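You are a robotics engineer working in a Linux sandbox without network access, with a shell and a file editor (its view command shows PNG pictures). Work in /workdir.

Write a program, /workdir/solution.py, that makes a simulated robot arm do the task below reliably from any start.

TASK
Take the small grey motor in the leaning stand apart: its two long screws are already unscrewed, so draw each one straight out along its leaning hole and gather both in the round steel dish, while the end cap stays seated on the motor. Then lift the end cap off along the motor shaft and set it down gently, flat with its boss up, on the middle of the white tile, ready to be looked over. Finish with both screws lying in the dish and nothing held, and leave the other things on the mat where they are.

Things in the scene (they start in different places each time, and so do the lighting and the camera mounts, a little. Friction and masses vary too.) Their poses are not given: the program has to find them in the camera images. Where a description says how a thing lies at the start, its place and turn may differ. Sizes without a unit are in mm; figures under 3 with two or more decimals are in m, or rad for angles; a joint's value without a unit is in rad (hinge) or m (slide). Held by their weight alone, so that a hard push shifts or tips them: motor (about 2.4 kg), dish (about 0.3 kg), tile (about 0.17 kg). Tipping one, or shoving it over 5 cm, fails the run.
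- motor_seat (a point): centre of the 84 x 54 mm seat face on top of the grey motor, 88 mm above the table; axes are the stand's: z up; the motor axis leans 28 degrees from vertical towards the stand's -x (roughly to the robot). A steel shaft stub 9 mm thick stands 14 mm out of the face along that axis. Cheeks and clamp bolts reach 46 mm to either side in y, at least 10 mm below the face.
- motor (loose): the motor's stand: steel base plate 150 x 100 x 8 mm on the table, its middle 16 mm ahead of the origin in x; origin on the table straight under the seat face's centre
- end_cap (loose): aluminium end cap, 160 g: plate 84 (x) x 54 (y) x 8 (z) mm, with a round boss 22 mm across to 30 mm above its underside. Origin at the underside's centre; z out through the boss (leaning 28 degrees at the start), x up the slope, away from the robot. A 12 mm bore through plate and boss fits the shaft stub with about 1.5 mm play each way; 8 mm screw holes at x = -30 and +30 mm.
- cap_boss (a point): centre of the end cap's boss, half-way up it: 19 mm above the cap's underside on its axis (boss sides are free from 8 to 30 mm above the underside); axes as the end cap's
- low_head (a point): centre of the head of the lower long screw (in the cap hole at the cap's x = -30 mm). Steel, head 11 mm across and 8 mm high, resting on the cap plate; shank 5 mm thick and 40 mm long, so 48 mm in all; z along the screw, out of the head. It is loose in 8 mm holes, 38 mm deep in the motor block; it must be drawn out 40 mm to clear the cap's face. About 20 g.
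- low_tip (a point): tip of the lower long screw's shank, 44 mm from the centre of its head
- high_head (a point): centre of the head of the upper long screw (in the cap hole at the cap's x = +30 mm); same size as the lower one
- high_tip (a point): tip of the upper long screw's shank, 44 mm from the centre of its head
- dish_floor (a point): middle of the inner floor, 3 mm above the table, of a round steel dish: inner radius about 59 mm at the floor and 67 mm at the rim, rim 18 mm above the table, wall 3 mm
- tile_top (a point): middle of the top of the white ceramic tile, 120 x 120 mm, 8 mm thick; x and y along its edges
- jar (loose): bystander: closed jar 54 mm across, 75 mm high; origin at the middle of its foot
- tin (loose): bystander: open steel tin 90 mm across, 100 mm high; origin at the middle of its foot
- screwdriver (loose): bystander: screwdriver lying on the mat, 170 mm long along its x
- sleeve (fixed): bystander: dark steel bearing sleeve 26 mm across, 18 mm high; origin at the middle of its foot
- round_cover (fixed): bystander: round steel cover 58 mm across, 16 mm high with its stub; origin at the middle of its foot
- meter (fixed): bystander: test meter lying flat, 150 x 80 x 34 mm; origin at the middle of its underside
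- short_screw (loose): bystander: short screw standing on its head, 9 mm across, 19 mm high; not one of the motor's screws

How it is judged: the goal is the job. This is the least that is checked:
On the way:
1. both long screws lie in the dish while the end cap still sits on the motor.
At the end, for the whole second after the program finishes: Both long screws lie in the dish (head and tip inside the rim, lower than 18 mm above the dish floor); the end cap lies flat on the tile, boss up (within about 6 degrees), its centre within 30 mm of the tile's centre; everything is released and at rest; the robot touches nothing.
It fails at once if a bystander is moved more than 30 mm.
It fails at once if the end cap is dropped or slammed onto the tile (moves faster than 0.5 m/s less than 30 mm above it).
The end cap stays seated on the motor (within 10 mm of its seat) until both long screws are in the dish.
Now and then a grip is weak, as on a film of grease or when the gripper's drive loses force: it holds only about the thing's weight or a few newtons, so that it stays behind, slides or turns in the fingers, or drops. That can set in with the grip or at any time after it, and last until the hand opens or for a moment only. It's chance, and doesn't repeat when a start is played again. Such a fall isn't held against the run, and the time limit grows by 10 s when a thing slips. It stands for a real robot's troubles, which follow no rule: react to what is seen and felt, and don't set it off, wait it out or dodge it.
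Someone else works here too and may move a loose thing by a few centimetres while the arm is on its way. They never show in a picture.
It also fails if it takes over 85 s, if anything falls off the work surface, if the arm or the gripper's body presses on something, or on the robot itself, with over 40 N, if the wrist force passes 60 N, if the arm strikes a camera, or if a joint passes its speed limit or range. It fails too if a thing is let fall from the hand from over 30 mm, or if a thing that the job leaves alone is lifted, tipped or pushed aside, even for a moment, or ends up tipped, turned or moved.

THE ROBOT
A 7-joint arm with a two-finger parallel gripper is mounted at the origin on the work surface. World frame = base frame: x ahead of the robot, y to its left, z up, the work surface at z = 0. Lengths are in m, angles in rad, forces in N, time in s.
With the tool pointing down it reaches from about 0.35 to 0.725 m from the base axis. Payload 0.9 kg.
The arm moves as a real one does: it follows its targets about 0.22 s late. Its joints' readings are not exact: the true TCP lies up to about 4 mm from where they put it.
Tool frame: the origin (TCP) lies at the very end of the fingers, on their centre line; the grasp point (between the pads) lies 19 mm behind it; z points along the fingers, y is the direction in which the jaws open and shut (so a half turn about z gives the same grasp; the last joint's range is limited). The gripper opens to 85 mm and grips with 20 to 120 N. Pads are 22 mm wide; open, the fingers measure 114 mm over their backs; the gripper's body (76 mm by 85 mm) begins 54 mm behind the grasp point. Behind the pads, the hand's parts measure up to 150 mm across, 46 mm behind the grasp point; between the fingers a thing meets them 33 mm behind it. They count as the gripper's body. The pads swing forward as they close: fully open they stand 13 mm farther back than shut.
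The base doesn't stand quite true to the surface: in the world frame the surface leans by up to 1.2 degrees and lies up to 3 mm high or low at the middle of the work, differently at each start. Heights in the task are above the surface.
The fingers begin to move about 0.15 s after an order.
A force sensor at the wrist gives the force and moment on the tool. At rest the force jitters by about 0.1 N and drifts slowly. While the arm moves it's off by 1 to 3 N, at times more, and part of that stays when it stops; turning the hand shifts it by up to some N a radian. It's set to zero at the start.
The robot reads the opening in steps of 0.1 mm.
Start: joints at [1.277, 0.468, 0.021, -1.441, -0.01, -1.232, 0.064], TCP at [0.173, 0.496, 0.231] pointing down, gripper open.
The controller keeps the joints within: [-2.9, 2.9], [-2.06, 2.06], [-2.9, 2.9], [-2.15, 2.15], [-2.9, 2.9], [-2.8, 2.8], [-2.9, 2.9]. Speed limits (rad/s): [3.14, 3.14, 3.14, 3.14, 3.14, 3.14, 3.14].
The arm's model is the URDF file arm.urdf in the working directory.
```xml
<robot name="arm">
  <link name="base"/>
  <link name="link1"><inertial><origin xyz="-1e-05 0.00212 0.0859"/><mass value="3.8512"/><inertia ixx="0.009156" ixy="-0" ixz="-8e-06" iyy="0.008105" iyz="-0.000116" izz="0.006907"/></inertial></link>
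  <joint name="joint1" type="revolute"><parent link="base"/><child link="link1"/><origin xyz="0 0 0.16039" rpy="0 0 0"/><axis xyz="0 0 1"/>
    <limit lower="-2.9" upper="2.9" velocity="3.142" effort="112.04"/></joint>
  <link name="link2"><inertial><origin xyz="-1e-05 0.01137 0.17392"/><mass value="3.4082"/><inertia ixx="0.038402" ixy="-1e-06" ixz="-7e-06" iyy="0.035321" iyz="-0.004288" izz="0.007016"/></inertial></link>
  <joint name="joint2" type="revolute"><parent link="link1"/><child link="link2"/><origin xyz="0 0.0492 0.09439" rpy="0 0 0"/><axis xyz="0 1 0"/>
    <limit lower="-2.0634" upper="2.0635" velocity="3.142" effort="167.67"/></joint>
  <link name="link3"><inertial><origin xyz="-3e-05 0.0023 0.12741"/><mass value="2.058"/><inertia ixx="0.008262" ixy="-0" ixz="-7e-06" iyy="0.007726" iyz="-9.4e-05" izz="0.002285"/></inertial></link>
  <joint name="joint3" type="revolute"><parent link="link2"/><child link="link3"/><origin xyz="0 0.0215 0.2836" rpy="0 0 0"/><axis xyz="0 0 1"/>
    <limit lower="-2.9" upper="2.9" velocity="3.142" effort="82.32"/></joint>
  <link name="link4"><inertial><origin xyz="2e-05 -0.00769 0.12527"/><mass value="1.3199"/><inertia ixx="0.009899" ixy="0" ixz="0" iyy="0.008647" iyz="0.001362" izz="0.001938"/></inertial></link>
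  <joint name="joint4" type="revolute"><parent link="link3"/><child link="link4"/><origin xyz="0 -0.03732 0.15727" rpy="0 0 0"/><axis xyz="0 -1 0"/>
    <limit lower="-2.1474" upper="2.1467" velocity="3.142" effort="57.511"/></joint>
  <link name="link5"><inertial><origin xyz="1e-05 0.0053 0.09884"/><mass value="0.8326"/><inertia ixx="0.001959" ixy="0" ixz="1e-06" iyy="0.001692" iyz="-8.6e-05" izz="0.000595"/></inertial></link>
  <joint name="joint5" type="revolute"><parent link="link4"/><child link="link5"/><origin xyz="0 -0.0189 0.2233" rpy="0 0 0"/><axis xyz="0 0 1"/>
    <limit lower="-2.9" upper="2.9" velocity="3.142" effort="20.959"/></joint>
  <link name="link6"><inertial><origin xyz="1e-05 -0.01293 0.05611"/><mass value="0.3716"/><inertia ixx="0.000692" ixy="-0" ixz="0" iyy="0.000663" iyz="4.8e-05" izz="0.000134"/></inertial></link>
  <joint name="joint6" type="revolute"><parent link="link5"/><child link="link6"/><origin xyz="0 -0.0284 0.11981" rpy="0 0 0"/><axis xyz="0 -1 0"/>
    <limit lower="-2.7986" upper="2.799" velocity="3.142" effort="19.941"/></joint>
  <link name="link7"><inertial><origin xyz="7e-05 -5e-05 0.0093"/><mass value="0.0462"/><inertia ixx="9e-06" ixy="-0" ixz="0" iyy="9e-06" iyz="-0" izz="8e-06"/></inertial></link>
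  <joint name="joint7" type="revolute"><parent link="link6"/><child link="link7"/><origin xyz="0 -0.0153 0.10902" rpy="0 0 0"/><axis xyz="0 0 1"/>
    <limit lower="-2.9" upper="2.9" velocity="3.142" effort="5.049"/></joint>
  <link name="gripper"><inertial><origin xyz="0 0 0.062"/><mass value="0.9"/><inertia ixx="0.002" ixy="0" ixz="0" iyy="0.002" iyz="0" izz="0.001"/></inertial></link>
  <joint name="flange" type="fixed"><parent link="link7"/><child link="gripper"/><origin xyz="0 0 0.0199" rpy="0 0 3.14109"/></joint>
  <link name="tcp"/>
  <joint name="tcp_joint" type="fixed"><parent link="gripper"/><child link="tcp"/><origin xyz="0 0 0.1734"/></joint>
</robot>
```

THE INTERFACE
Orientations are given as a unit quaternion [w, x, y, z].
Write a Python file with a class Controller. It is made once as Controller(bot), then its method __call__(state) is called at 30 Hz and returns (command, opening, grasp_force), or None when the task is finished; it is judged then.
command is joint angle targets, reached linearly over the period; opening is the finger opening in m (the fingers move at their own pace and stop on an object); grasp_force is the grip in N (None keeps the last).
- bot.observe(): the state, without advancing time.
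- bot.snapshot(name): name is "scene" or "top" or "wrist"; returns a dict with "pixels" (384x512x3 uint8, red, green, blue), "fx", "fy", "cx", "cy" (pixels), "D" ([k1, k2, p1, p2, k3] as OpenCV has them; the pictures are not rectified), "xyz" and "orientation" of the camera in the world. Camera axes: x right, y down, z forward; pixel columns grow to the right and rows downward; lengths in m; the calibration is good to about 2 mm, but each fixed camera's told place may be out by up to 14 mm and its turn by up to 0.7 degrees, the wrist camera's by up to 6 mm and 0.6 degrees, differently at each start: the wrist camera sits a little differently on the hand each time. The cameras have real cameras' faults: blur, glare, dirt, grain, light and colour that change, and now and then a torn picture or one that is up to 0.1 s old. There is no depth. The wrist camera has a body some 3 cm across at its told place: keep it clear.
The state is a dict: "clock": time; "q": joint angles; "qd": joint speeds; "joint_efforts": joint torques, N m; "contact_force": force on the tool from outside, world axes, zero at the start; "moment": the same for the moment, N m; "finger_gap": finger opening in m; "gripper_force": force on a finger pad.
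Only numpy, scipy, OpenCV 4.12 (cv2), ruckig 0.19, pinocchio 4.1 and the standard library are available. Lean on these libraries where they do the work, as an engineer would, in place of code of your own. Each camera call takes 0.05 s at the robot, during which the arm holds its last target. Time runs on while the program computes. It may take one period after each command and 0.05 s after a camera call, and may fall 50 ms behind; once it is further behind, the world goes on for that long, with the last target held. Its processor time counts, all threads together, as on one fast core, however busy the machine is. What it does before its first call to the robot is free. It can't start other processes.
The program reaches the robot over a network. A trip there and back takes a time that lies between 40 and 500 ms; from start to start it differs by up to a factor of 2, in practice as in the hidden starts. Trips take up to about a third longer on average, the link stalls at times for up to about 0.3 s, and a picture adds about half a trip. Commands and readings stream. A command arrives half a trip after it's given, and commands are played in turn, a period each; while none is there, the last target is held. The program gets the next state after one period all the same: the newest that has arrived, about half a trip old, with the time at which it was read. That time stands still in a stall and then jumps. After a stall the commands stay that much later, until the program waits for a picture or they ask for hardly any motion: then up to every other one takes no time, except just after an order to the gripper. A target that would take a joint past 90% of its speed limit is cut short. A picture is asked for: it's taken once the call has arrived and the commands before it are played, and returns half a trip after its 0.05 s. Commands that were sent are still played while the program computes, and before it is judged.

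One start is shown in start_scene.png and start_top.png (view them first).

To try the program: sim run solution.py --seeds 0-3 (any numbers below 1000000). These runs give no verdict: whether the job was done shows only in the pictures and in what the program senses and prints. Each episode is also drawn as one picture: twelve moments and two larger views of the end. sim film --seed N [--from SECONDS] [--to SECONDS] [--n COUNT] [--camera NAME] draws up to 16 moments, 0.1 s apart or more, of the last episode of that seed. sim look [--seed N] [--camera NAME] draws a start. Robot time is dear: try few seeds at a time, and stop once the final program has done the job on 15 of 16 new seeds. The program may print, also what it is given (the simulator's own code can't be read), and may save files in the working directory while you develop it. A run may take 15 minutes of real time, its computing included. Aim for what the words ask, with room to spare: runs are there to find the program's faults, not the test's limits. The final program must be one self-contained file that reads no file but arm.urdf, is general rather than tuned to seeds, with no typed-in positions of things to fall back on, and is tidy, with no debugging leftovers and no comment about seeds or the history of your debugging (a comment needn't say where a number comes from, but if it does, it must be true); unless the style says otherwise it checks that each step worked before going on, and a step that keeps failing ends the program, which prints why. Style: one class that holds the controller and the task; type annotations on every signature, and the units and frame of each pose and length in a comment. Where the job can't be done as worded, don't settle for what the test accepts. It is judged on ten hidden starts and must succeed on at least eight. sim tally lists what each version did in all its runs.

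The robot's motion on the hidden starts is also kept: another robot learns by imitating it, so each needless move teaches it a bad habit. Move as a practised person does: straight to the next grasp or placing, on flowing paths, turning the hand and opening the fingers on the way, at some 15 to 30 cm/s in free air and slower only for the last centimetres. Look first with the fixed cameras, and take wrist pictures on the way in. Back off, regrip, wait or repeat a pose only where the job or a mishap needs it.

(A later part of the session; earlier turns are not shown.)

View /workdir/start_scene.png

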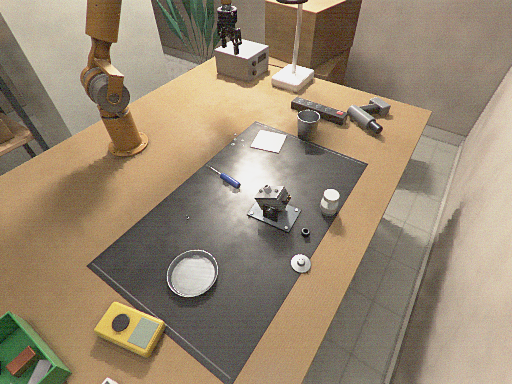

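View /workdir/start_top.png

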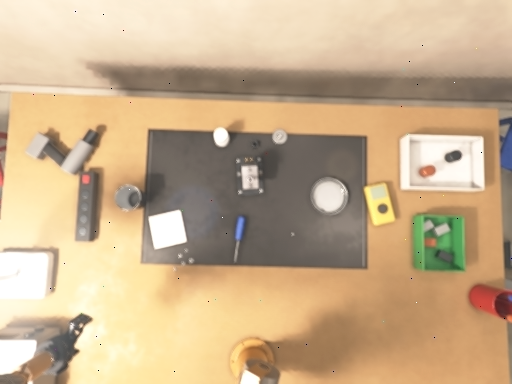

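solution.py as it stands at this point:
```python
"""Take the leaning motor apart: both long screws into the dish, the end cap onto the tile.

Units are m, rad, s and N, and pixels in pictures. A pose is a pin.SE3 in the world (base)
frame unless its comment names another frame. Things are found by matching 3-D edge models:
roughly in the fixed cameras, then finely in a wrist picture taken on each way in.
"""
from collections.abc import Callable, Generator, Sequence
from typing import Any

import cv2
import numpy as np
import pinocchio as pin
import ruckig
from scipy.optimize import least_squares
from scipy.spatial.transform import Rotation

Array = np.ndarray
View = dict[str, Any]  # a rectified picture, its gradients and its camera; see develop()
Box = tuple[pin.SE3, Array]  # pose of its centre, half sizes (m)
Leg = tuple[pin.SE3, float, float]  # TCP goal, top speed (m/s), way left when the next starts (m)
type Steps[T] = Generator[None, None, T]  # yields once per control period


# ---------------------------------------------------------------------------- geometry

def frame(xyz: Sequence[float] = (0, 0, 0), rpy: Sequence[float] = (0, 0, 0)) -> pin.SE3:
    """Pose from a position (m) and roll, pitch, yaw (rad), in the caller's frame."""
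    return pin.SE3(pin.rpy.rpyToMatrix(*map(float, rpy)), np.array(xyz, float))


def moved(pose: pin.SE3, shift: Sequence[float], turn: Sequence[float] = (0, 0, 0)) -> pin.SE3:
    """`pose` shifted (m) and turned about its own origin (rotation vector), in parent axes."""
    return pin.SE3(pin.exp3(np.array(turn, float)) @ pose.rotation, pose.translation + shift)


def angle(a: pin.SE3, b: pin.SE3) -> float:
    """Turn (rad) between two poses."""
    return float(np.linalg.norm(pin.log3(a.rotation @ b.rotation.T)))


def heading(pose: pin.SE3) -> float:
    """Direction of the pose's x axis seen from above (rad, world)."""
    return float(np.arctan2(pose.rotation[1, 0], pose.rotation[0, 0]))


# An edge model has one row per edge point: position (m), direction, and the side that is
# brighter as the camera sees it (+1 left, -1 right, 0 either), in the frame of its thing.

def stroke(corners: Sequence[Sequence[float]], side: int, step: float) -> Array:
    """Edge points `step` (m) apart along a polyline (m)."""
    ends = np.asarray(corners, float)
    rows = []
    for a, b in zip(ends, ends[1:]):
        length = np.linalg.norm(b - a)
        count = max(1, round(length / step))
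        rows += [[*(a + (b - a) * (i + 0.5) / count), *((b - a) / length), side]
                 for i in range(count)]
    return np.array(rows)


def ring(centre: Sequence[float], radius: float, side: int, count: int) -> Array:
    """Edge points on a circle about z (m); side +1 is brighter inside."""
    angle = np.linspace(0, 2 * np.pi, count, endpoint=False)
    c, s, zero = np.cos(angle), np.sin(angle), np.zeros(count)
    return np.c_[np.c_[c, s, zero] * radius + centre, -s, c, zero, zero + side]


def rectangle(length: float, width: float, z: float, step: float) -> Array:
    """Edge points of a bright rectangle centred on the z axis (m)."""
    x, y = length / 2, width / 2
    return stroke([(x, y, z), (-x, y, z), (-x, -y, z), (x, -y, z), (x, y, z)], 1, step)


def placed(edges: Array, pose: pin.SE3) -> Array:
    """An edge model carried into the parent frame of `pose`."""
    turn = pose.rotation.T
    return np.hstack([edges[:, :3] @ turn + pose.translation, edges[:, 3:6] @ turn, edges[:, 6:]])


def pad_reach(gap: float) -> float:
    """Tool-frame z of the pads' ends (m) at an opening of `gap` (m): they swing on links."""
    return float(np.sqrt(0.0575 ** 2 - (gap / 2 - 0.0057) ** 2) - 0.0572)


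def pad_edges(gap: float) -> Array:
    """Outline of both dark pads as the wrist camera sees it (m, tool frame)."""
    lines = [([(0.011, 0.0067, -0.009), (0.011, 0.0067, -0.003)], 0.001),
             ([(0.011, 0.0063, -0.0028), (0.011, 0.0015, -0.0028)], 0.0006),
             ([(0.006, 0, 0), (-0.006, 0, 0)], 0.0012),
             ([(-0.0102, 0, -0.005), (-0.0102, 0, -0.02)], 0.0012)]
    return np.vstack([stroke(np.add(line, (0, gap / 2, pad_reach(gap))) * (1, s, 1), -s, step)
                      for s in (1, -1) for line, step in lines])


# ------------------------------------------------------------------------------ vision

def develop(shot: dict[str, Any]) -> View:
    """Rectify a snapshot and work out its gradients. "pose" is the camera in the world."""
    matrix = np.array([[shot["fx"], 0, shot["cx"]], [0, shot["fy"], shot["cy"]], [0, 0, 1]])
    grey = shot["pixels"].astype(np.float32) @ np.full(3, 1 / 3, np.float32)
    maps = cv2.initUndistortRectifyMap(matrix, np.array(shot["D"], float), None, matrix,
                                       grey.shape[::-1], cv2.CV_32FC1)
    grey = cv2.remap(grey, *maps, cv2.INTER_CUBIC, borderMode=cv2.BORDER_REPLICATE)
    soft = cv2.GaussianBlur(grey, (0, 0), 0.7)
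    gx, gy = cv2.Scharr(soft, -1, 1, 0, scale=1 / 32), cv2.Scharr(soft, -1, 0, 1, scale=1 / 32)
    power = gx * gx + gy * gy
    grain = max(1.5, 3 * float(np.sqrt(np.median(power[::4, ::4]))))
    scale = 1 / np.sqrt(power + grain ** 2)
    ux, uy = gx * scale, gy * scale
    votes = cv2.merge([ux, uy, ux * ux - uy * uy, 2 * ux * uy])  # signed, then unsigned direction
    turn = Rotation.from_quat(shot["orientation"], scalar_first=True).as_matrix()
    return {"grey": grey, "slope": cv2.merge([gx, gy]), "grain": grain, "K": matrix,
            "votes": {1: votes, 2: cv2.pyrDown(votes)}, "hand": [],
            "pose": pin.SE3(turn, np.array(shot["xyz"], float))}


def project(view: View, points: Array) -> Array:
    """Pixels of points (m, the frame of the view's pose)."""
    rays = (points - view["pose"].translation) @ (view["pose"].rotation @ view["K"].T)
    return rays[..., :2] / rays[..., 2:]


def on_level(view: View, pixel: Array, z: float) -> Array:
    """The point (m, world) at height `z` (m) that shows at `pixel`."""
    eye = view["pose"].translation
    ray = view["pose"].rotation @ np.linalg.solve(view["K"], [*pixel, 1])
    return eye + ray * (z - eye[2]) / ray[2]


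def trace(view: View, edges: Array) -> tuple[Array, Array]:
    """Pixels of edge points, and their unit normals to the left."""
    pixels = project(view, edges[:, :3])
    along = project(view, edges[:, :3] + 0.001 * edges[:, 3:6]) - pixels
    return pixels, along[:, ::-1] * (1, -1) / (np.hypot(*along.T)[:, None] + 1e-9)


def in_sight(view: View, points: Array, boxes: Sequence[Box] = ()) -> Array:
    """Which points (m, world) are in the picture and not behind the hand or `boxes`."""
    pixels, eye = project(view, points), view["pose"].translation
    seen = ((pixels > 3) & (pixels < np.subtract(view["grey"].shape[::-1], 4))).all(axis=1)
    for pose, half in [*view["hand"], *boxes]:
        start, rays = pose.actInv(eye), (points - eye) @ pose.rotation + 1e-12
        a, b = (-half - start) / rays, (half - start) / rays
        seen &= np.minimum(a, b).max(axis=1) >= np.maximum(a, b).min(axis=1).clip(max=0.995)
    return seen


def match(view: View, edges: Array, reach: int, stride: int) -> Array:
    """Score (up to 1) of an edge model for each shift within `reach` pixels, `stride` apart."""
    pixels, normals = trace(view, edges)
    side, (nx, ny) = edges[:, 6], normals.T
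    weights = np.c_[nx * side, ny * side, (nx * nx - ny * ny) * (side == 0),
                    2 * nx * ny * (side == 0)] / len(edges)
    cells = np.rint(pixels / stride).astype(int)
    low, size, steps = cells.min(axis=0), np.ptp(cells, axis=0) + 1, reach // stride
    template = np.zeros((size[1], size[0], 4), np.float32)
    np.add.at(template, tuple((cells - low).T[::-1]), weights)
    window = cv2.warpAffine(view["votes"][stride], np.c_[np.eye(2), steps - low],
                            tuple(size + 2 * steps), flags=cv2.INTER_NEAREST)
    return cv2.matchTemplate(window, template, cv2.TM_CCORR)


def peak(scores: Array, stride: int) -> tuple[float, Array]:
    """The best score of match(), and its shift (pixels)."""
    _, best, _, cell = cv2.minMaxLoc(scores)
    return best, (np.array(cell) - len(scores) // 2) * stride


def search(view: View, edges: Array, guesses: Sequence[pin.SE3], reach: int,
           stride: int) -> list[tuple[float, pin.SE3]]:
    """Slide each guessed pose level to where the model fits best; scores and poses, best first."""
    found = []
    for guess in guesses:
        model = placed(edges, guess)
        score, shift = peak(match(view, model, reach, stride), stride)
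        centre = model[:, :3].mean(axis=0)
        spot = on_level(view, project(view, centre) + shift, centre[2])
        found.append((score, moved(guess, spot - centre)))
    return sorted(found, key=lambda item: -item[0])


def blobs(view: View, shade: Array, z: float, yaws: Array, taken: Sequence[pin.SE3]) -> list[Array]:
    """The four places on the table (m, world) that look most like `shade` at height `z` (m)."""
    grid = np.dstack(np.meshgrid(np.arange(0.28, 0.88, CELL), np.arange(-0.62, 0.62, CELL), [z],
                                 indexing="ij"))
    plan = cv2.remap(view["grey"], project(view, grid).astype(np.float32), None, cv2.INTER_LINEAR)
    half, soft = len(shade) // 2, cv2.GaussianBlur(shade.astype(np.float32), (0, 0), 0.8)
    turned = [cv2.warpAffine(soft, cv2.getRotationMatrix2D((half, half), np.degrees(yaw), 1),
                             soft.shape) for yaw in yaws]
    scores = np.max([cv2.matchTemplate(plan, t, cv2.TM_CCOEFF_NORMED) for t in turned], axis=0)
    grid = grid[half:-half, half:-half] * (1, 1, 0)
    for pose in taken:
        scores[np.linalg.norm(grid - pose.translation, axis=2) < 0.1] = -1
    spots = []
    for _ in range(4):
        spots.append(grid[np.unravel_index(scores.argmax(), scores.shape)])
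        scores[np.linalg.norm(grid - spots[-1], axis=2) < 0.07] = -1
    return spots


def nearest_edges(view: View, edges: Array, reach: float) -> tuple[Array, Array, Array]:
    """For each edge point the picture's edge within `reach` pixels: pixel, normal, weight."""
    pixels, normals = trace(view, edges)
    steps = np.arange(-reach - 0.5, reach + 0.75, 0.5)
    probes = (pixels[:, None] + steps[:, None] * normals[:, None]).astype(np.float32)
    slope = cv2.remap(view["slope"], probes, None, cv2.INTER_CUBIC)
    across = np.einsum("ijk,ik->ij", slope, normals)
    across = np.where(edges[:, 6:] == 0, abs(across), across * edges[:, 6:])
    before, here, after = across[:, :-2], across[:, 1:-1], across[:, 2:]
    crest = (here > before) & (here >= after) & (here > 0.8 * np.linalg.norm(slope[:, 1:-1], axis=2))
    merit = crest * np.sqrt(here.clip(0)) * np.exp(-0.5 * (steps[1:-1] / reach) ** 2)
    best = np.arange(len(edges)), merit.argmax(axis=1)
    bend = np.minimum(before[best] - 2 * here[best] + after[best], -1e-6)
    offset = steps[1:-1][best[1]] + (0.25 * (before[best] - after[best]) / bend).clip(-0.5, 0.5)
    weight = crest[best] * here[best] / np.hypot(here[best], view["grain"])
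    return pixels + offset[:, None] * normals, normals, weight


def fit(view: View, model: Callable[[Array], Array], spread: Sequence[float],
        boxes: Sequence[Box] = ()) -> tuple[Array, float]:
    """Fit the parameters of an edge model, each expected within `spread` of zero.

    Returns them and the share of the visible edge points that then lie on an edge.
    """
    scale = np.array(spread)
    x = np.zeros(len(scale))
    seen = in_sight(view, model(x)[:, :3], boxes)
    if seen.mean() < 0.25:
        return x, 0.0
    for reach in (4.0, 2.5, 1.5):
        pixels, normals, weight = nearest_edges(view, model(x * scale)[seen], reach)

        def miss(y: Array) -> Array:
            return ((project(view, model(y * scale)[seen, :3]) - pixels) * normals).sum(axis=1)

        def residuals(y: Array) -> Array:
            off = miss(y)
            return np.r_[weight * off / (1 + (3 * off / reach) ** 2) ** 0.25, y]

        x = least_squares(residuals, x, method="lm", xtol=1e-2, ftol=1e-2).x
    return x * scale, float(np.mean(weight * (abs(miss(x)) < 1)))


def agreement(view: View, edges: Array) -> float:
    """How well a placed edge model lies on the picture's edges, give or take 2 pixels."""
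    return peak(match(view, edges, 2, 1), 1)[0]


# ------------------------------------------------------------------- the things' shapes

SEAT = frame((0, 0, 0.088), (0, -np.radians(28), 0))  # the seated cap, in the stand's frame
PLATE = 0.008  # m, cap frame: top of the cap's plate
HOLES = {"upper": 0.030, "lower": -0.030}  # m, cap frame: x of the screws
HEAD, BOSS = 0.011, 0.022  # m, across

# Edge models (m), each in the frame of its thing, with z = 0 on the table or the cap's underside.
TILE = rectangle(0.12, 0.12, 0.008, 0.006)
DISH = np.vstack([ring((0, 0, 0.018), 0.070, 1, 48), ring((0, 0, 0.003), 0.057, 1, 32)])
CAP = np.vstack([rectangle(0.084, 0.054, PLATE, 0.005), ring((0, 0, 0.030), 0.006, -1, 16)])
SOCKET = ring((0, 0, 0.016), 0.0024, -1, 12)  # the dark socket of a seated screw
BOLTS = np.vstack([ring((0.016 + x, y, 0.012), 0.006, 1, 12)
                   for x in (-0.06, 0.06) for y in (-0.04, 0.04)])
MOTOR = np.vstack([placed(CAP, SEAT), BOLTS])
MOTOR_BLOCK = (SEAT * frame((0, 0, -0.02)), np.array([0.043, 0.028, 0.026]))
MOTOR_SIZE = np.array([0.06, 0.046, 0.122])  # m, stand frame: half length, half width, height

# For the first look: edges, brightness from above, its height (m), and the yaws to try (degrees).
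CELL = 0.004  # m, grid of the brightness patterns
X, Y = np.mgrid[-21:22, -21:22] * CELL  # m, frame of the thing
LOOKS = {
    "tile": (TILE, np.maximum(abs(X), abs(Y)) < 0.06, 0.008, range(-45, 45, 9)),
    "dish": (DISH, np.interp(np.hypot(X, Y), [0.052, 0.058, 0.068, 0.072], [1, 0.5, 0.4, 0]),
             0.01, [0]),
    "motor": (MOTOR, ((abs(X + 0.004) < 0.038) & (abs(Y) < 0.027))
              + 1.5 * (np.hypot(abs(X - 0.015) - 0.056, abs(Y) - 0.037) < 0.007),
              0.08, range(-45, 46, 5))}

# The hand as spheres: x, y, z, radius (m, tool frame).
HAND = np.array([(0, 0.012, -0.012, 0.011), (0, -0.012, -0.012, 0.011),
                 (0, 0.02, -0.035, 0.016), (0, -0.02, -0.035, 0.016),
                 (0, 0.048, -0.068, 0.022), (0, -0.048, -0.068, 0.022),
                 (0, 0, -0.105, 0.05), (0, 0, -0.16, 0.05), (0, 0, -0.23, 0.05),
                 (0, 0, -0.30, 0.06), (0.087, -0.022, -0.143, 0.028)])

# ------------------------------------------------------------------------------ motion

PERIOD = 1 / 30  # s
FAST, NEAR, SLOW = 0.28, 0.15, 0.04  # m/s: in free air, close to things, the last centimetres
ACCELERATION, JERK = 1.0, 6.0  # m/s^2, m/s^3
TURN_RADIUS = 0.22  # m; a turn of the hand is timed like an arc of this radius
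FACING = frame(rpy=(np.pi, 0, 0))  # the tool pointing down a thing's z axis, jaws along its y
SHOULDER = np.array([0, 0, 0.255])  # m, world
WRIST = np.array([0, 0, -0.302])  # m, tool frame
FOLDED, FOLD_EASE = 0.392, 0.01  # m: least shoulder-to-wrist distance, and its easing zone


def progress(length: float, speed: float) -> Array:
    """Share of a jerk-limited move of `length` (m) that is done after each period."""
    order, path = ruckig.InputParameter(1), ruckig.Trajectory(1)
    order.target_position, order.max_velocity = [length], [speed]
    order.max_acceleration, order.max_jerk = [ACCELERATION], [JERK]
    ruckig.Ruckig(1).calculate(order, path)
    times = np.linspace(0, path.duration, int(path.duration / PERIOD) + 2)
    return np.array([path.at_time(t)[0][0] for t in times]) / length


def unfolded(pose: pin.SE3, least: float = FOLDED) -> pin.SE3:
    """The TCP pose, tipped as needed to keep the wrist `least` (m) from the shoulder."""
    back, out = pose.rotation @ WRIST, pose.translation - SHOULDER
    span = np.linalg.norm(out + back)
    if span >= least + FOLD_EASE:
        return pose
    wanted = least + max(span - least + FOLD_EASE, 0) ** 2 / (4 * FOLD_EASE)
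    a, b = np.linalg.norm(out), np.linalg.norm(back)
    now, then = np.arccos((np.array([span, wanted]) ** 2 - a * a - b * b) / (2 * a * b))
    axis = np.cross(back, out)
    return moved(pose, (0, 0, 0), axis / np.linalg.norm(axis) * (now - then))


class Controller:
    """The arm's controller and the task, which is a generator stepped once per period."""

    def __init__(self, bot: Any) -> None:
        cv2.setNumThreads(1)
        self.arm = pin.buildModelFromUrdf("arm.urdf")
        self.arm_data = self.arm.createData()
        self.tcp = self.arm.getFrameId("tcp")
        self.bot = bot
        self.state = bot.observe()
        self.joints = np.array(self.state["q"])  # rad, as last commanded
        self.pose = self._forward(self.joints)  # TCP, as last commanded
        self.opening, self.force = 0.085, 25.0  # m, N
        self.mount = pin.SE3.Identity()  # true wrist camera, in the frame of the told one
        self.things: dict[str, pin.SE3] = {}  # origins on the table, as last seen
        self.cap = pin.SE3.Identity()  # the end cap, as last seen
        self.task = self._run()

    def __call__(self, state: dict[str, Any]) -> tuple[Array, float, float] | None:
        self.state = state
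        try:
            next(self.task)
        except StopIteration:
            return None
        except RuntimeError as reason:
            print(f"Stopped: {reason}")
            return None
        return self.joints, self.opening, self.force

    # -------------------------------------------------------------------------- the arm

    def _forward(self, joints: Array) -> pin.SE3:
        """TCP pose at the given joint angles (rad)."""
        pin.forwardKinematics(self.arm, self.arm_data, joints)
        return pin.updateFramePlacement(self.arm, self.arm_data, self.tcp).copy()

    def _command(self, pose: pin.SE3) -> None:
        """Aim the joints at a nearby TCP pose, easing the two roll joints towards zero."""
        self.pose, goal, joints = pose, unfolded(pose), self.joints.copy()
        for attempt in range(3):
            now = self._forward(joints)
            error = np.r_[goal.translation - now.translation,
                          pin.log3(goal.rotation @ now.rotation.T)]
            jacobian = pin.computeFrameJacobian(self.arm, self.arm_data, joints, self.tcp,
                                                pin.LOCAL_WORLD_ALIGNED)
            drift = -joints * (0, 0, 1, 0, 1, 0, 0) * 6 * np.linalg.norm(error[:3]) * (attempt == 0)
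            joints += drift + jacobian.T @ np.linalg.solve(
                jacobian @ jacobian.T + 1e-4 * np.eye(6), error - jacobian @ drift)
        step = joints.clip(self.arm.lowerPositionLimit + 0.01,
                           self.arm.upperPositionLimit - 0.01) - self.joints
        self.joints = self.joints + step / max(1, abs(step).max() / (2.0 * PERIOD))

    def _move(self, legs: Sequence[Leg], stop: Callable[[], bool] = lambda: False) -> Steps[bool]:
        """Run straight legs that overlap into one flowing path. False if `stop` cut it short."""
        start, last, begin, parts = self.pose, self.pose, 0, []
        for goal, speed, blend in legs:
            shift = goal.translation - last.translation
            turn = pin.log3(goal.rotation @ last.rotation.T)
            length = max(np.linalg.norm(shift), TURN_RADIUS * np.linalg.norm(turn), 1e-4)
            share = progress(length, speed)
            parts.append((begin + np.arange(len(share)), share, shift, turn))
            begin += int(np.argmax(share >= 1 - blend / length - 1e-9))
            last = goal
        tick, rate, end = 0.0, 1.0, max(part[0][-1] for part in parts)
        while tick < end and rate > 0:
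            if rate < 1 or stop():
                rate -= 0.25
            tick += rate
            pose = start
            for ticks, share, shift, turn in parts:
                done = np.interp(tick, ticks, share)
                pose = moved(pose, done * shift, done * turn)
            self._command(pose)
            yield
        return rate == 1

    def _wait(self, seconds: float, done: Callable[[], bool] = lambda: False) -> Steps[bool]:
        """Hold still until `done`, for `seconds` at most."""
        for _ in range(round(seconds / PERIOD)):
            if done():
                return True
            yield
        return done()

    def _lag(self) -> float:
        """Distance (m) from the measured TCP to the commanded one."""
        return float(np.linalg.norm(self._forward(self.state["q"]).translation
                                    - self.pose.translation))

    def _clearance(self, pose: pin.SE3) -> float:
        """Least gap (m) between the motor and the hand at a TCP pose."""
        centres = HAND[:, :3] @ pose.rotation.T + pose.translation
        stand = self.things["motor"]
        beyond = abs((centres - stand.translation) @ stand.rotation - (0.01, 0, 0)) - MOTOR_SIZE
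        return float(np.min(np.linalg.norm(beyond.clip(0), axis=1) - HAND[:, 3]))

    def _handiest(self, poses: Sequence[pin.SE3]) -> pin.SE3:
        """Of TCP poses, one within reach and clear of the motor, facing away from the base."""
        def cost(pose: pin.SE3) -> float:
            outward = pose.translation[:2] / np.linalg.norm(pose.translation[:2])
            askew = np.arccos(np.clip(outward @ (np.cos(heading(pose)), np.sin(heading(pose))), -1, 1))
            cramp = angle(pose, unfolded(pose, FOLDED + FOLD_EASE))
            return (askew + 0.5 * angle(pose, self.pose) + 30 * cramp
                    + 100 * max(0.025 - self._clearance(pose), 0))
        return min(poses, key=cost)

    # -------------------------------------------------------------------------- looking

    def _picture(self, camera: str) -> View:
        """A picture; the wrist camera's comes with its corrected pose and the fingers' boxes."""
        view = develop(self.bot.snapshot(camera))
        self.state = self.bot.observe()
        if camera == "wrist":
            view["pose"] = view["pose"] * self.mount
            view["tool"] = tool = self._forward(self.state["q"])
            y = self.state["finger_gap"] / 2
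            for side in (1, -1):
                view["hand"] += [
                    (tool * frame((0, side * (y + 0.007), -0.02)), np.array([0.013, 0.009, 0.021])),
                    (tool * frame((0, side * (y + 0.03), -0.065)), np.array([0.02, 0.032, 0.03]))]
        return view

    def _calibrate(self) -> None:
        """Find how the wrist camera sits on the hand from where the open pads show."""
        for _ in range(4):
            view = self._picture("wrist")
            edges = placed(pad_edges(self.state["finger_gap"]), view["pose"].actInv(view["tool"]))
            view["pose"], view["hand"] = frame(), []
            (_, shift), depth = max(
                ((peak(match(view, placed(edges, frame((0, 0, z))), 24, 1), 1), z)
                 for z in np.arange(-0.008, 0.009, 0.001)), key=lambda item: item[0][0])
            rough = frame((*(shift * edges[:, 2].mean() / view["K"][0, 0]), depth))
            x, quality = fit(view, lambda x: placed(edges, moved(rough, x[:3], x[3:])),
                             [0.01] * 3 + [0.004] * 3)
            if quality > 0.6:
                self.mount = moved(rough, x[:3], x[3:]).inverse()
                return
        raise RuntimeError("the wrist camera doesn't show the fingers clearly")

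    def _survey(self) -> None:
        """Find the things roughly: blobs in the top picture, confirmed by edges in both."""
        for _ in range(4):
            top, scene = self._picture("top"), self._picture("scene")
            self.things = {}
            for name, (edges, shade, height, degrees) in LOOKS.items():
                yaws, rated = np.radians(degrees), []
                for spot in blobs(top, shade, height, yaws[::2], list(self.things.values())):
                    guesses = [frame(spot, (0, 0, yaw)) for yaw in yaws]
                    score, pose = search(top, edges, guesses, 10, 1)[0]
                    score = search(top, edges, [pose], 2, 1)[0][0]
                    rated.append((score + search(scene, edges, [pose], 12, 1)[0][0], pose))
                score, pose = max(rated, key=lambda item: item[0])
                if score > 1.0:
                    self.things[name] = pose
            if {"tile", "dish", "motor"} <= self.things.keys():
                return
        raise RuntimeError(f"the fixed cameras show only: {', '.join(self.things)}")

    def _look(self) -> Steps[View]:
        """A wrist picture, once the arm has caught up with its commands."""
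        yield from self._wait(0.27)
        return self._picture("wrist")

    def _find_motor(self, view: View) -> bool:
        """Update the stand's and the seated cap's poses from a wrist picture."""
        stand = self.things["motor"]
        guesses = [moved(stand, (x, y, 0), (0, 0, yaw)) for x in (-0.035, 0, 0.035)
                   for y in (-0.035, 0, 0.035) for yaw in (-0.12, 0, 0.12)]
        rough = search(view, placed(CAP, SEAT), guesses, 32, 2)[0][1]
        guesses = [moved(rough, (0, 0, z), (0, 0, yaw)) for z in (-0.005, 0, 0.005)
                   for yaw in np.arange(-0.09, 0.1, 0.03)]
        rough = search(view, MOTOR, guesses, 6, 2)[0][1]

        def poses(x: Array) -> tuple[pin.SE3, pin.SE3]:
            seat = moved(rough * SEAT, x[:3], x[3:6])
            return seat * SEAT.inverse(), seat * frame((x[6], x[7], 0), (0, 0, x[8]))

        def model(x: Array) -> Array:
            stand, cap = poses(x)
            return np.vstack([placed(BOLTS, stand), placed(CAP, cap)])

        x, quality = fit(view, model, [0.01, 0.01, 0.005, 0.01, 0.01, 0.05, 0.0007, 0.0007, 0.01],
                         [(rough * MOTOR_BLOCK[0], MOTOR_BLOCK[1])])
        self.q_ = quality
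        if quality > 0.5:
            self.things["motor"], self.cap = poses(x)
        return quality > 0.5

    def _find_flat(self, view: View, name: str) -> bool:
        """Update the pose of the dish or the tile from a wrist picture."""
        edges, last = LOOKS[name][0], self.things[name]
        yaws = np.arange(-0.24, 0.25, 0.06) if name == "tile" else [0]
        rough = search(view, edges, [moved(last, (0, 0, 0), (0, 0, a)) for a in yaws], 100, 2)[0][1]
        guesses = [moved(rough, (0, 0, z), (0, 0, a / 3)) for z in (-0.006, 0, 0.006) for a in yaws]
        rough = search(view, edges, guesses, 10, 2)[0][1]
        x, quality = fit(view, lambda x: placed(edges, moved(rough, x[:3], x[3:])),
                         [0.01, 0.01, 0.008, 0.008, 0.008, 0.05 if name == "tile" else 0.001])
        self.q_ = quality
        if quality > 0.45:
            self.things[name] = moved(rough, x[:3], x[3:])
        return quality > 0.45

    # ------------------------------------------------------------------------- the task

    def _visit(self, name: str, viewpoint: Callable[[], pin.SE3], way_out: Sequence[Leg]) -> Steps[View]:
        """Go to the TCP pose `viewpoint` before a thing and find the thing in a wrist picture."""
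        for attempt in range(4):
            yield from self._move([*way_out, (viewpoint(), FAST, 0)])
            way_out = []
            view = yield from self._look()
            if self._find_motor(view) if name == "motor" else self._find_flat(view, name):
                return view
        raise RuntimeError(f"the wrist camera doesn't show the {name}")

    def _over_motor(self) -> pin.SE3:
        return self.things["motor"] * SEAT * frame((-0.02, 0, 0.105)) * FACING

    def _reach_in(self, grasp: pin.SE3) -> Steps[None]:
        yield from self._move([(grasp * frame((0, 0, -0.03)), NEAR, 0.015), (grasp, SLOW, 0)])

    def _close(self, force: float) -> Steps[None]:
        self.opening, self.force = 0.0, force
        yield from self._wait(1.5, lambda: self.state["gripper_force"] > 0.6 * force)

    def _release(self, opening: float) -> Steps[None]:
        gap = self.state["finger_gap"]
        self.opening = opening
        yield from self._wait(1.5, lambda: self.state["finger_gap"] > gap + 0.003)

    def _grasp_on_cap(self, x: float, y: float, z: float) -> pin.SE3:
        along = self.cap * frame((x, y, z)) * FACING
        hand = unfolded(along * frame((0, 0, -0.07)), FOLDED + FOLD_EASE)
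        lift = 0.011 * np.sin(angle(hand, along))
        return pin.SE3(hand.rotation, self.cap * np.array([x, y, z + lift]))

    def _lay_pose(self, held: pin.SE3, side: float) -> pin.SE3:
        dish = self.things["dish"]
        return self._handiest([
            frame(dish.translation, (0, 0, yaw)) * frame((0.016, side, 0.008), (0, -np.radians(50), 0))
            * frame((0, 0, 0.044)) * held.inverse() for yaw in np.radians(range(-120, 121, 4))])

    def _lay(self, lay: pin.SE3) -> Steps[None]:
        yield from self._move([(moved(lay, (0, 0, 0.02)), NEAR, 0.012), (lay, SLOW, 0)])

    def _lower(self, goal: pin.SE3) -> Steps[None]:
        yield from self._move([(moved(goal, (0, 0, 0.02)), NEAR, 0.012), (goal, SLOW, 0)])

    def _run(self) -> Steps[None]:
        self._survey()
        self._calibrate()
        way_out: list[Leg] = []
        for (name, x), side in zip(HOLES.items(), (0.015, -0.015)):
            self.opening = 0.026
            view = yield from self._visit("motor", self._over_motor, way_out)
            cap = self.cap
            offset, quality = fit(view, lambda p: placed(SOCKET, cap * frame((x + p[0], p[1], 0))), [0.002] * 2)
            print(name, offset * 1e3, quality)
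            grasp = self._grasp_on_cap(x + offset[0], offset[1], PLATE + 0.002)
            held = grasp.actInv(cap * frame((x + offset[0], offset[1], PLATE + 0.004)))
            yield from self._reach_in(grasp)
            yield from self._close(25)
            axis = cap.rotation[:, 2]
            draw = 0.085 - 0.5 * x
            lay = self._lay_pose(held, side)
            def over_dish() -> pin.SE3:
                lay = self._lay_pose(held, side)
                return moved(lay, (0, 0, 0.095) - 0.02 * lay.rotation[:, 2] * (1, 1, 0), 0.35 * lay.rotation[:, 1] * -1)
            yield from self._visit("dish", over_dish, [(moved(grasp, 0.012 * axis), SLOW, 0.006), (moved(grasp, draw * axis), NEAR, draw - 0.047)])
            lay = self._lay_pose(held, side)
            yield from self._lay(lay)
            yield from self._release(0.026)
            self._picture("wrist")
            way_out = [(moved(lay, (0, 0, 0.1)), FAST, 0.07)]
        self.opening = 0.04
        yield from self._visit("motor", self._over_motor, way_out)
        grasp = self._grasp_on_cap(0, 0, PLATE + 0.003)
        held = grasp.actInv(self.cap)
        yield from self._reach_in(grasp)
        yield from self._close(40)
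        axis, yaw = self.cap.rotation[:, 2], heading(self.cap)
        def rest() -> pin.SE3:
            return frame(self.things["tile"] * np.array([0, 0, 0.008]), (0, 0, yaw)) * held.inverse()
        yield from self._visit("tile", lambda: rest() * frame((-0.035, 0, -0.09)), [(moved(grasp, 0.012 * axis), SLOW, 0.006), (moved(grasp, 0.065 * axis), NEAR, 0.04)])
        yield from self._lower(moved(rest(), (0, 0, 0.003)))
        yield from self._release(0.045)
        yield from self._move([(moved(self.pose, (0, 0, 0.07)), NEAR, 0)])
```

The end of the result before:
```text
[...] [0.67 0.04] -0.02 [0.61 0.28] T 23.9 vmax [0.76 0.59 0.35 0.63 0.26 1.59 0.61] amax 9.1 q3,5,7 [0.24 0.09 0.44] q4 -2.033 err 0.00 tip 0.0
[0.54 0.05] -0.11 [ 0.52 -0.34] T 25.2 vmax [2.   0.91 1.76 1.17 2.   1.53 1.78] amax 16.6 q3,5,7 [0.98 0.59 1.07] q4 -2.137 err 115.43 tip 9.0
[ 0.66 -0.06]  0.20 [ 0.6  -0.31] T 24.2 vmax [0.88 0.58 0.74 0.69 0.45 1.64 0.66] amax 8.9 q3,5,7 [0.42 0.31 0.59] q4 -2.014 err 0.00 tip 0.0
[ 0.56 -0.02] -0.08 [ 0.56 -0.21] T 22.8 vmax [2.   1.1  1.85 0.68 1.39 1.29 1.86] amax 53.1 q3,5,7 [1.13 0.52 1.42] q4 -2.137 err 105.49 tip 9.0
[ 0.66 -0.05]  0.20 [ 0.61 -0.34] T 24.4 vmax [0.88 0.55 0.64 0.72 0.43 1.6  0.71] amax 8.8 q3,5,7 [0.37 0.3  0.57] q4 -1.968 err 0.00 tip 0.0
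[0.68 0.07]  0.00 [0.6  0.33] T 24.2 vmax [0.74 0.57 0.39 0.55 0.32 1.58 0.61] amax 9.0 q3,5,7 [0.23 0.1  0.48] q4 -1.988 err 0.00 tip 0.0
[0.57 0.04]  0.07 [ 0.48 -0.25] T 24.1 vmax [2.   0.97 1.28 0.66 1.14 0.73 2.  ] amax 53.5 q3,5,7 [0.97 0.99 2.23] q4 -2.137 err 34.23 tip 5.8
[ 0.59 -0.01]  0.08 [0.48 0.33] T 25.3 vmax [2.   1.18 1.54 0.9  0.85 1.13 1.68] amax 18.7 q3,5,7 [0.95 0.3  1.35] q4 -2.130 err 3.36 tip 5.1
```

```bash
cd /workdir; python - <<'E'
s=open('solution.py').read()
i=s.index('    def _lay_pose');j=s.index('    def _lower')
s=s[:i]+'''    def _lay_pose(self, held: pin.SE3, side: float) -> pin.SE3:
        dish = self.things["dish"].translation
        base = frame(dish, (0, 0, np.arctan2(dish[1], dish[0])))
        hand = unfolded(base * frame((-0.03, side, 0.05), (0, -LEAN, 0)) * FACING, FOLDED + FOLD_EASE)
        tip = hand * held * np.array([0, 0, -0.044])
        return moved(hand, base * np.array([0.026, side, 0.005]) - tip)

    def _lay(self, lay: pin.SE3) -> Steps[None]:
        back = -0.028 * np.array([np.cos(heading(lay)), np.sin(heading(lay)), 0])
        yield from self._move([(moved(lay, (0, 0, 0.002)), NEAR, 0.006), (moved(lay, back - (0, 0, 0.017)), SLOW, 0)])

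'''+s[j:]
s=s.replace('SEAT = frame((0, 0, 0.088), (0, -np.radians(28), 0))','LEAN = np.radians(28)\nSEAT = frame((0, 0, 0.088), (0, -LEAN, 0))')
s=s.replace("return moved(lay, (0, 0, 0.095) - 0.02 * lay.rotation[:, 2] * (1, 1, 0), 0.35 * lay.rotation[:, 1] * -1)","return moved(lay, (0, 0, 0.095) - 0.06 * lay.rotation[:, 2] * (1, 1, 0))")
s=s.replace("way_out = [(moved(lay, (0, 0, 0.1)), FAST, 0.07)]","way_out = [(moved(self.pose, (0, 0, 0.11)), FAST, 0.08)]")
s=s.replace('''            drift = -joints * (0, 0, 1, 0, 1, 0, 0) * 6 * np.linalg.norm(error[:3]) * (attempt == 0)
''','''            pull = -joints * (0, 0, 1, 0, W5, 0, 0)
            pull[3] = W4 * max(-1.95 - joints[3], 0)
            drift = pull * GAIN * np.linalg.norm(error[:3]) * (attempt == 0)
''')
s=s.replace('PERIOD = 1 / 30','W4, W5, GAIN = 30, 1, 6\nPERIOD = 1 / 30')
open('solution.py','w').write(s)
s=open('dev/t_kin.py').read()
s=s.replace("rng=np","exec(sys.argv[1] if len(sys.argv)>1 else '',S.__dict__)\nrng=np")
s=s.replace("'q4 %.3f'","'q6max %.2f'%Q[:,5].max(),'q4 %.3f'")
open('dev/t_kin.py','w').write(s)
E
OMP_NUM_THREADS=1 python dev/t_kin.py
```

```text
[ 0.57 -0.06] -0.46 [0.61 0.33] T 26.4 vmax [1.39 0.53 0.87 0.96 0.27 0.96 0.95] amax 6.7 q3,5,7 [0.6  0.19 0.66] q6max -0.15 q4 -2.043 err 0.00 tip 0.0
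[0.61 0.06]  0.30 [0.46 0.32] T 25.6 vmax [0.89 0.51 0.35 0.61 0.37 0.72 0.55] amax 3.3 q3,5,7 [0.2  0.31 0.85] q6max 0.02 q4 -2.054 err 0.00 tip 0.0
[0.66 0.01] -0.19 [0.54 0.19] T 24.4 vmax [0.82 0.52 0.51 0.55 0.17 0.76 0.63] amax 3.6 q3,5,7 [0.33 0.11 0.38] q6max 0.06 q4 -2.059 err 0.00 tip 0.0
[0.63 0.02] -0.11 [ 0.64 -0.34] T 26.3 vmax [0.74 0.46 0.32 0.75 0.16 0.77 0.4 ] amax 3.1 q3,5,7 [0.31 0.13 0.67] q6max -0.17 q4 -1.966 err 0.00 tip 0.0
[ 0.59 -0.05]  0.21 [0.55 0.24] T 25.6 vmax [1.04 0.55 0.51 0.76 0.56 0.7  0.86] amax 3.7 q3,5,7 [0.38 0.51 0.81] q6max 0.00 q4 -2.041 err 0.00 tip 0.3
[ 0.67 -0.02]  0.07 [0.52 0.28] T 26.0 vmax [0.72 0.53 0.28 0.57 0.19 0.7  0.42] amax 2.6 q3,5,7 [0.22 0.16 0.47] q6max 0.04 q4 -2.014 err 0.00 tip 0.0
[0.56 0.02] -0.40 [ 0.61 -0.31] T 26.1 vmax [1.1  0.47 0.58 0.63 0.23 0.67 0.73] amax 5.0 q3,5,7 [0.58 0.21 1.05] q6max -0.15 q4 -2.012 err 0.00 tip 0.0
[ 0.54 -0.02] -0.34 [0.54 0.31] T 25.2 vmax [1.56 0.51 0.95 0.68 0.31 0.94 0.87] amax 8.0 q3,5,7 [0.64 0.19 0.54] q6max -0.02 q4 -2.066 err 0.00 tip 2.2
[ 0.56 -0.06]  0.08 [0.51 0.29] T 26.2 vmax [1.03 0.54 0.5  0.7  0.58 0.68 0.68] amax 3.8 q3,5,7 [0.46 0.5  0.66] q6max 0.02 q4 -2.062 err 0.00 tip 3.3
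[ 0.58 -0.06]  0.12 [ 0.63 -0.26] T 24.5 vmax [1.02 0.61 0.48 1.01 0.54 0.86 0.97] amax 4.4 q3,5,7 [0.41 0.46 0.66] q6max -0.16 q4 -2.048 err 0.00 tip 0.7
[0.62 0.07]  0.43 [ 0.54 -0.3 ] T 25.9 vmax [0.99 0.52 0.49 0.68 0.42 0.87 0.95] amax 4.7 q3,5,7 [0.35 0.37 0.7 ] q6max -0.05 q4 -1.973 err 0.00 tip 0.0
[ 0.65 -0.01]  0.23 [ 0.59 -0.33] T 25.9 vmax [0.85 0.5  0.4  0.6  0.3  0.55 0.73] amax 3.6 q3,5,7 [0.26 0.3  0.53] q6max -0.15 q4 -1.960 err 0.00 tip 0.0
[ 0.68 -0.07]  0.35 [0.64 0.33] T 27.7 vmax [0.84 0.45 0.27 0.6  0.32 0.52 0.6 ] amax 2.8 q3,5,7 [0.26 0.38 0.92] q6max -0.23 q4 -1.945 err 0.00 tip 0.0
[0.66 0.05] -0.02 [0.5  0.31] T 25.3 vmax [0.79 0.53 0.39 0.74 0.13 0.77 0.59] amax 3.5 q3,5,7 [0.24 0.09 0.28] q6max 0.04 q4 -2.013 err 0.00 tip 0.0
[0.6  0.06] -0.44 [ 0.59 -0.28] T 26.1 vmax [1.02 0.47 0.51 0.55 0.27 0.6  0.74] amax 3.8 q3,5,7 [0.51 0.23 1.09] q6max -0.09 q4 -1.929 err 0.00 tip 0.0
[0.53 0.04]  0.01 [0.63 0.2 ] T 23.9 vmax [1.11 0.61 0.59 1.07 0.41 0.95 0.5 ] amax 6.1 q3,5,7 [0.5  0.27 0.3 ] q6max -0.10 q4 -2.069 err 0.00 tip 4.2
[0.59 0.07]  0.06 [0.51 0.23] T 23.5 vmax [0.95 0.51 0.47 0.89 0.28 0.82 0.6 ] amax 4.5 q3,5,7 [0.32 0.15 0.35] q6max 0.00 q4 -2.056 err 0.00 tip 0.0
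[ 0.55 -0.03]  0.08 [ 0.56 -0.31] T 25.1 vmax [1.   0.57 0.55 0.81 0.58 0.83 1.18] amax 4.6 q3,5,7 [0.46 0.47 0.56] q6max -0.08 q4 -2.087 err 0.00 tip 4.0
[0.65 0.02]  0.44 [ 0.53 -0.27] T 25.4 vmax [0.96 0.53 0.74 0.65 0.34 0.7  0.84] amax 4.1 q3,5,7 [0.41 0.39 0.82] q6max 0.01 q4 -1.983 err 0.00 tip 0.0
[ 0.55 -0.01]  0.39 [ 0.47 -0.31] T 25.4 vmax [1.09 0.59 0.65 0.78 0.79 0.73 1.42] amax 5.0 q3,5,7 [0.38 0.65 1.11] q6max 0.01 q4 -2.063 err 0.00 tip 2.0
[ 0.58 -0.06]  0.15 [ 0.51 -0.3 ] T 24.6 vmax [1.03 0.57 0.55 0.96 0.55 0.9  1.04] amax 4.5 q3,5,7 [0.41 0.49 0.72] q6max 0.01 q4 -2.048 err 0.00 tip 0.7
[ 0.66 -0.06] -0.11 [ 0.54 -0.26] T 25.0 vmax [0.71 0.51 0.3  0.87 0.16 0.74 0.53] amax 3.5 q3,5,7 [0.27 0.09 0.66] q6max 0.01 q4 -1.979 err 0.00 tip 0.0
[0.57 0.05]  0.37 [ 0.55 -0.24] T 24.7 vmax [1.01 0.72 0.56 1.3  0.68 1.2  1.14] amax 5.4 q3,5,7 [0.29 0.51 0.79] q6max -0.01 q4 -2.042 err 0.00 tip 0.0
[0.56 0.05]  0.30 [ 0.58 -0.33] T 26.3 vmax [1.   0.66 0.45 1.24 0.63 1.08 1.12] amax 5.1 q3,5,7 [0.35 0.49 0.68] q6max -0.14 q4 -2.068 err 0.00 tip 0.6
[ 0.57 -0.05]  0.16 [0.59 0.22] T 25.3 vmax [1.06 0.54 0.46 0.77 0.6  0.7  0.94] amax 3.7 q3,5,7 [0.43 0.54 0.78] q6max -0.05 q4 -2.057 err 0.00 tip 2.1
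[0.61 0.01] -0.29 [0.55 0.27] T 24.9 vmax [1.04 0.52 0.68 0.58 0.2  0.66 0.79] amax 4.7 q3,5,7 [0.44 0.17 0.62] q6max -0.01 q4 -1.965 err 0.00 tip 0.0
[0.53 0.04]  0.46 [ 0.57 -0.24] T 24.6 vmax [1.2  0.64 0.81 0.73 0.88 0.77 1.56] amax 5.9 q3,5,7 [0.36 0.67 1.1 ] q6max -0.04 q4 -2.088 err 0.00 tip 2.9
[0.56 0.01]  0.10 [0.63 0.2 ] T 24.4 vmax [0.94 0.55 0.44 0.79 0.53 0.69 0.62] amax 3.9 q3,5,7 [0.44 0.38 0.56] q6max -0.12 q4 -2.070 err 0.00 tip 1.6
[ 0.59 -0.06]  0.22 [ 0.48 -0.25] T 24.3 vmax [1.05 0.56 0.74 0.91 0.56 0.82 1.17] amax 4.6 q3,5,7 [0.38 0.52 0.85] q6max -0.10 q4 -2.043 err 0.00 tip 0.4
[0.67 0.04]  0.40 [ 0.48 -0.2 ] T 25.3 vmax [0.83 0.49 0.62 0.56 0.29 0.71 0.73] amax 3.5 q3,5,7 [0.3  0.33 0.68] q6max -0.16 q4 -2.041 err 0.00 tip 0.0
[ 0.6  -0.05]  0.17 [0.52 0.3 ] T 26.2 vmax [1.   0.54 0.49 0.66 0.49 0.79 0.68] amax 3.4 q3,5,7 [0.34 0.42 0.65] q6max 0.02 q4 -2.025 err 0.00 tip 0.0
[ 0.65 -0.06]  0.08 [0.5  0.31] T 27.0 vmax [0.85 0.53 0.3  0.62 0.3  0.69 0.43] amax 2.6 q3,5,7 [0.26 0.25 0.57] q6max 0.04 q4 -2.017 err 0.00 tip 0.0
[0.67 0.04] -0.02 [0.61 0.28] T 25.0 vmax [0.76 0.46 0.35 0.63 0.14 0.6  0.61] amax 3.2 q3,5,7 [0.24 0.08 0.44] q6max -0.12 q4 -1.879 err 0.00 tip 0.0
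[0.54 0.05] -0.11 [ 0.52 -0.34] T 26.2 vmax [1.07 0.56 0.56 1.13 0.38 1.04 0.55] amax 4.5 q3,5,7 [0.56 0.21 0.58] q6max -0.03 q4 -2.062 err 0.00 tip 2.2
[ 0.66 -0.06]  0.20 [ 0.6  -0.31] T 25.3 vmax [0.85 0.51 0.51 0.6  0.3  0.55 0.72] amax 3.5 q3,5,7 [0.29 0.31 0.59] q6max -0.15 q4 -1.964 err 0.00 tip 0.0
[ 0.56 -0.02] -0.08 [ 0.56 -0.21] T 23.7 vmax [0.9  0.56 0.48 0.68 0.42 0.84 0.72] amax 4.0 q3,5,7 [0.5  0.26 0.49] q6max 0.01 q4 -2.058 err 0.00 tip 1.4
[ 0.66 -0.05]  0.20 [ 0.61 -0.34] T 25.5 vmax [0.85 0.5  0.42 0.71 0.31 0.73 0.77] amax 3.7 q3,5,7 [0.27 0.31 0.57] q6max -0.19 q4 -1.965 err 0.00 tip 0.0
[0.68 0.07]  0.00 [0.6  0.33] T 25.4 vmax [0.74 0.45 0.33 0.51 0.13 0.57 0.6 ] amax 3.0 q3,5,7 [0.23 0.09 0.48] q6max -0.14 q4 -1.857 err 0.00 tip 0.0
[0.57 0.04]  0.07 [ 0.48 -0.25] T 25.0 vmax [0.83 0.51 0.35 0.66 0.45 0.7  0.79] amax 3.1 q3,5,7 [0.4  0.29 0.5 ] q6max -0.09 q4 -2.043 err 0.00 tip 0.1
[ 0.59 -0.01]  0.08 [0.48 0.33] T 26.3 vmax [0.92 0.53 0.39 0.87 0.45 0.76 0.54] amax 3.4 q3,5,7 [0.37 0.32 0.52] q6max 0.04 q4 -2.031 err 0.00 tip 0.0
```

```bash
cd /workdir; cat > dev/logger.py <<'E'

import pickle as _pk
_Base=Controller
class _Bot:
    def __init__(s,b,c):s.b=b;s.c=c
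    def observe(s):return s.b.observe()
    def snapshot(s,n):
        r=s.b.snapshot(n);c=s.c
        c.snaps.append(dict(name=n,shot=r,state=s.b.observe(),things={k:v.homogeneous for k,v in c.things.items()},cmd=c.pose.homogeneous,tick=len(c.trace),mount=c.mount.homogeneous));return r
class Controller(_Base):
    def __init__(s,bot):
        s.snaps=[];s.trace=[];s.notes=[];super().__init__(_Bot(bot,s))
    def save(s):
        _pk.dump(dict(snaps=s.snaps,trace=s.trace,notes=s.notes),open('data/TAG_%.4f_%.4f.pkl'%tuple([x for x in s.snaps if x['name']=='top'][0]['shot']['xyz'][:2]),'wb'))
    def __call__(s,state):
        try:r=super().__call__(state)
        except Exception:
            s.save();raise
        s.trace.append((state,s.pose.homogeneous,s.opening))
        if r is None:
            s.save();print('file %.4f_%.4f'%tuple([x for x in s.snaps if x['name']=='top'][0]['shot']['xyz'][:2]))
        return r
    def say(s,*a):print('%.1f'%s.state['clock'],*a)
    def _find_motor(s,v):
        r=super()._find_motor(v);s.say('motor',r,round(getattr(s,'q_',0),2),(s.cap.translation*1e3).round(1),np.degrees(pin.rpy.matrixToRpy(s.things['motor'].rotation)).round(1));return r
    def _find_flat(s,v,n):
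        r=super()._find_flat(v,n);s.say(n,r,round(getattr(s,'q_',0),2),(s.things[n].translation*1e3).round(1));return r
E
cat > dev/touch.py <<'E'

_Log=Controller
class Controller(_Log):
    def touch(s,tag,start,d,n):
        yield from s._wait(.6)
        f0=s.state['contact_force'].copy();t0=len(s.trace)
        hit=lambda:-(s.state['contact_force']-f0)@d>4
        yield from s._move([(moved(start,d*n),.003,0)],hit)
        yield from s._wait(.5)
        rec=np.array([[(s._forward(st['q']).translation-start.translation)@d,-(st['contact_force']-f0)@d,(c[:3,3]-start.translation)@d] for st,c,_ in s.trace[t0:]])
        i=np.argmax(rec[:,1]>1.2)
        s.say(tag,'touch after %.2f mm; end: pos %.2f cmd %.2f F %.1f peak %.1f'%(rec[i,0]*1e3,rec[-1,0]*1e3,rec[-1,2]*1e3,rec[-1,1],rec[:,1].max()))
        s.notes.append((tag,len(s.snaps)-1,start.translation+d*rec[i,0],s.state['finger_gap']))
        return moved(start,d*rec[i,0])
    def _reach_in(s,grasp):
        d=grasp.rotation[:,2].copy();start=moved(grasp,-.003*d)
        yield from super()._reach_in(start)
        if s.opening>.03: 
            yield from s._move([(grasp,SLOW,0)]);return
        at=yield from s.touch('plate',start,d,.012)
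        yield from s._move([(moved(at,-.0025*d),SLOW,0)])
    def _lower(s,goal):
        start=moved(goal,(0,0,.002));yield from super()._lower(start)
        at=yield from s.touch('tile',start,np.array([0,0,-1.]),.012)
        yield from s._move([(at,SLOW,0)])
E
cat > dev/go.sh <<'E'
#!/bin/bash
# usage: go.sh TAG SEEDS [extra dev files]
tag=$1; seeds=$2; shift 2
cat solution.py dev/logger.py "$@" | sed "s/TAG_/${tag}_/" > dev/run_$tag.py
sim run dev/run_$tag.py --seeds $seeds
E
chmod +x dev/go.sh; dev/go.sh a 0-1 dev/touch.py
```

```text
seed 0: ran (43.33 s, 0.72 s of it while the program computed)
  peaks (forces smoothed over 0.04 s; joint_speed as a share of its limit): {'wrist_N': 18.76, 'joint_speed': 0.36}
  printed:
    4.2 motor True 0.75 [624.1 -52.5  94.3] [  0.1  -0.2 -27.7]
    upper [-0.67712969 -0.67147703] 0.9977242970575926
    10.6 plate touch after 9.42 mm; end: pos 9.56 cmd 10.72 F 14.1 peak 14.1
    13.7 dish True 0.7 [ 515.9 -223.9   -2.5]
    18.1 motor True 0.89 [624.  -52.1  93.9] [  0.3  -0.1 -27.9]
    lower [ 0.2854561  -1.25466277] 0.996791137362572
    24.1 plate touch after 8.71 mm; end: pos 8.87 cmd 10.03 F 16.1 peak 16.2
    27.5 dish True 0.74 [ 515.7 -223.6   -1.5]
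    32.5 motor True 0.88 [623.5 -52.9  94. ] [  0.5  -0.1 -27.8]
    37.3 tile True 0.83 [518.4 249.5   3.8]
    40.5 tile touch after -1.74 mm; end: pos -1.70 cmd 1.87 F 9.0 peak 9.3
    file 0.5239_-0.0194
seed 1: ran (41.91 s, 0.7 s of it while the program computed)
  peaks (forces smoothed over 0.04 s; joint_speed as a share of its limit): {'wrist_N': 16.49, 'joint_speed': 0.31}
  printed:
    4.0 motor True 0.93 [601.5 -29.2  89.2] [ 0.   0.3 14. ]
    upper [-0.47474934 -0.15366783] 0.9969286172248041
    9.8 plate touch after 7.10 mm; end: pos 7.25 cmd 8.44 F 14.6 peak 14.7
    13.3 dish True 0.67 [542.8 268.2  -3.4]
    18.2 motor True 0.91 [601.7 -29.5  89.2] [ 0.2  0.5 13.6]
    lower [-0.16708366 -0.66856933] 0.9943753637362814
    23.5 plate touch after 6.48 mm; end: pos 6.58 cmd 7.64 F 15.9 peak 16.0
    27.0 dish True 0.84 [542.2 268.8  -3.1]
    31.6 motor True 0.92 [602.1 -30.2  89. ] [ 0.5  0.7 13.8]
    36.0 tile True 0.84 [ 565.1 -242.6   -2. ]
    39.1 tile touch after -0.42 mm; end: pos -0.17 cmd 1.38 F 10.3 peak 10.3
    file 0.5168_0.0093
seed 0 drawn, picture: /workdir/pics/film_10_0.png
seed 1 drawn, picture: /workdir/pics/film_10_1.png
2 run
```

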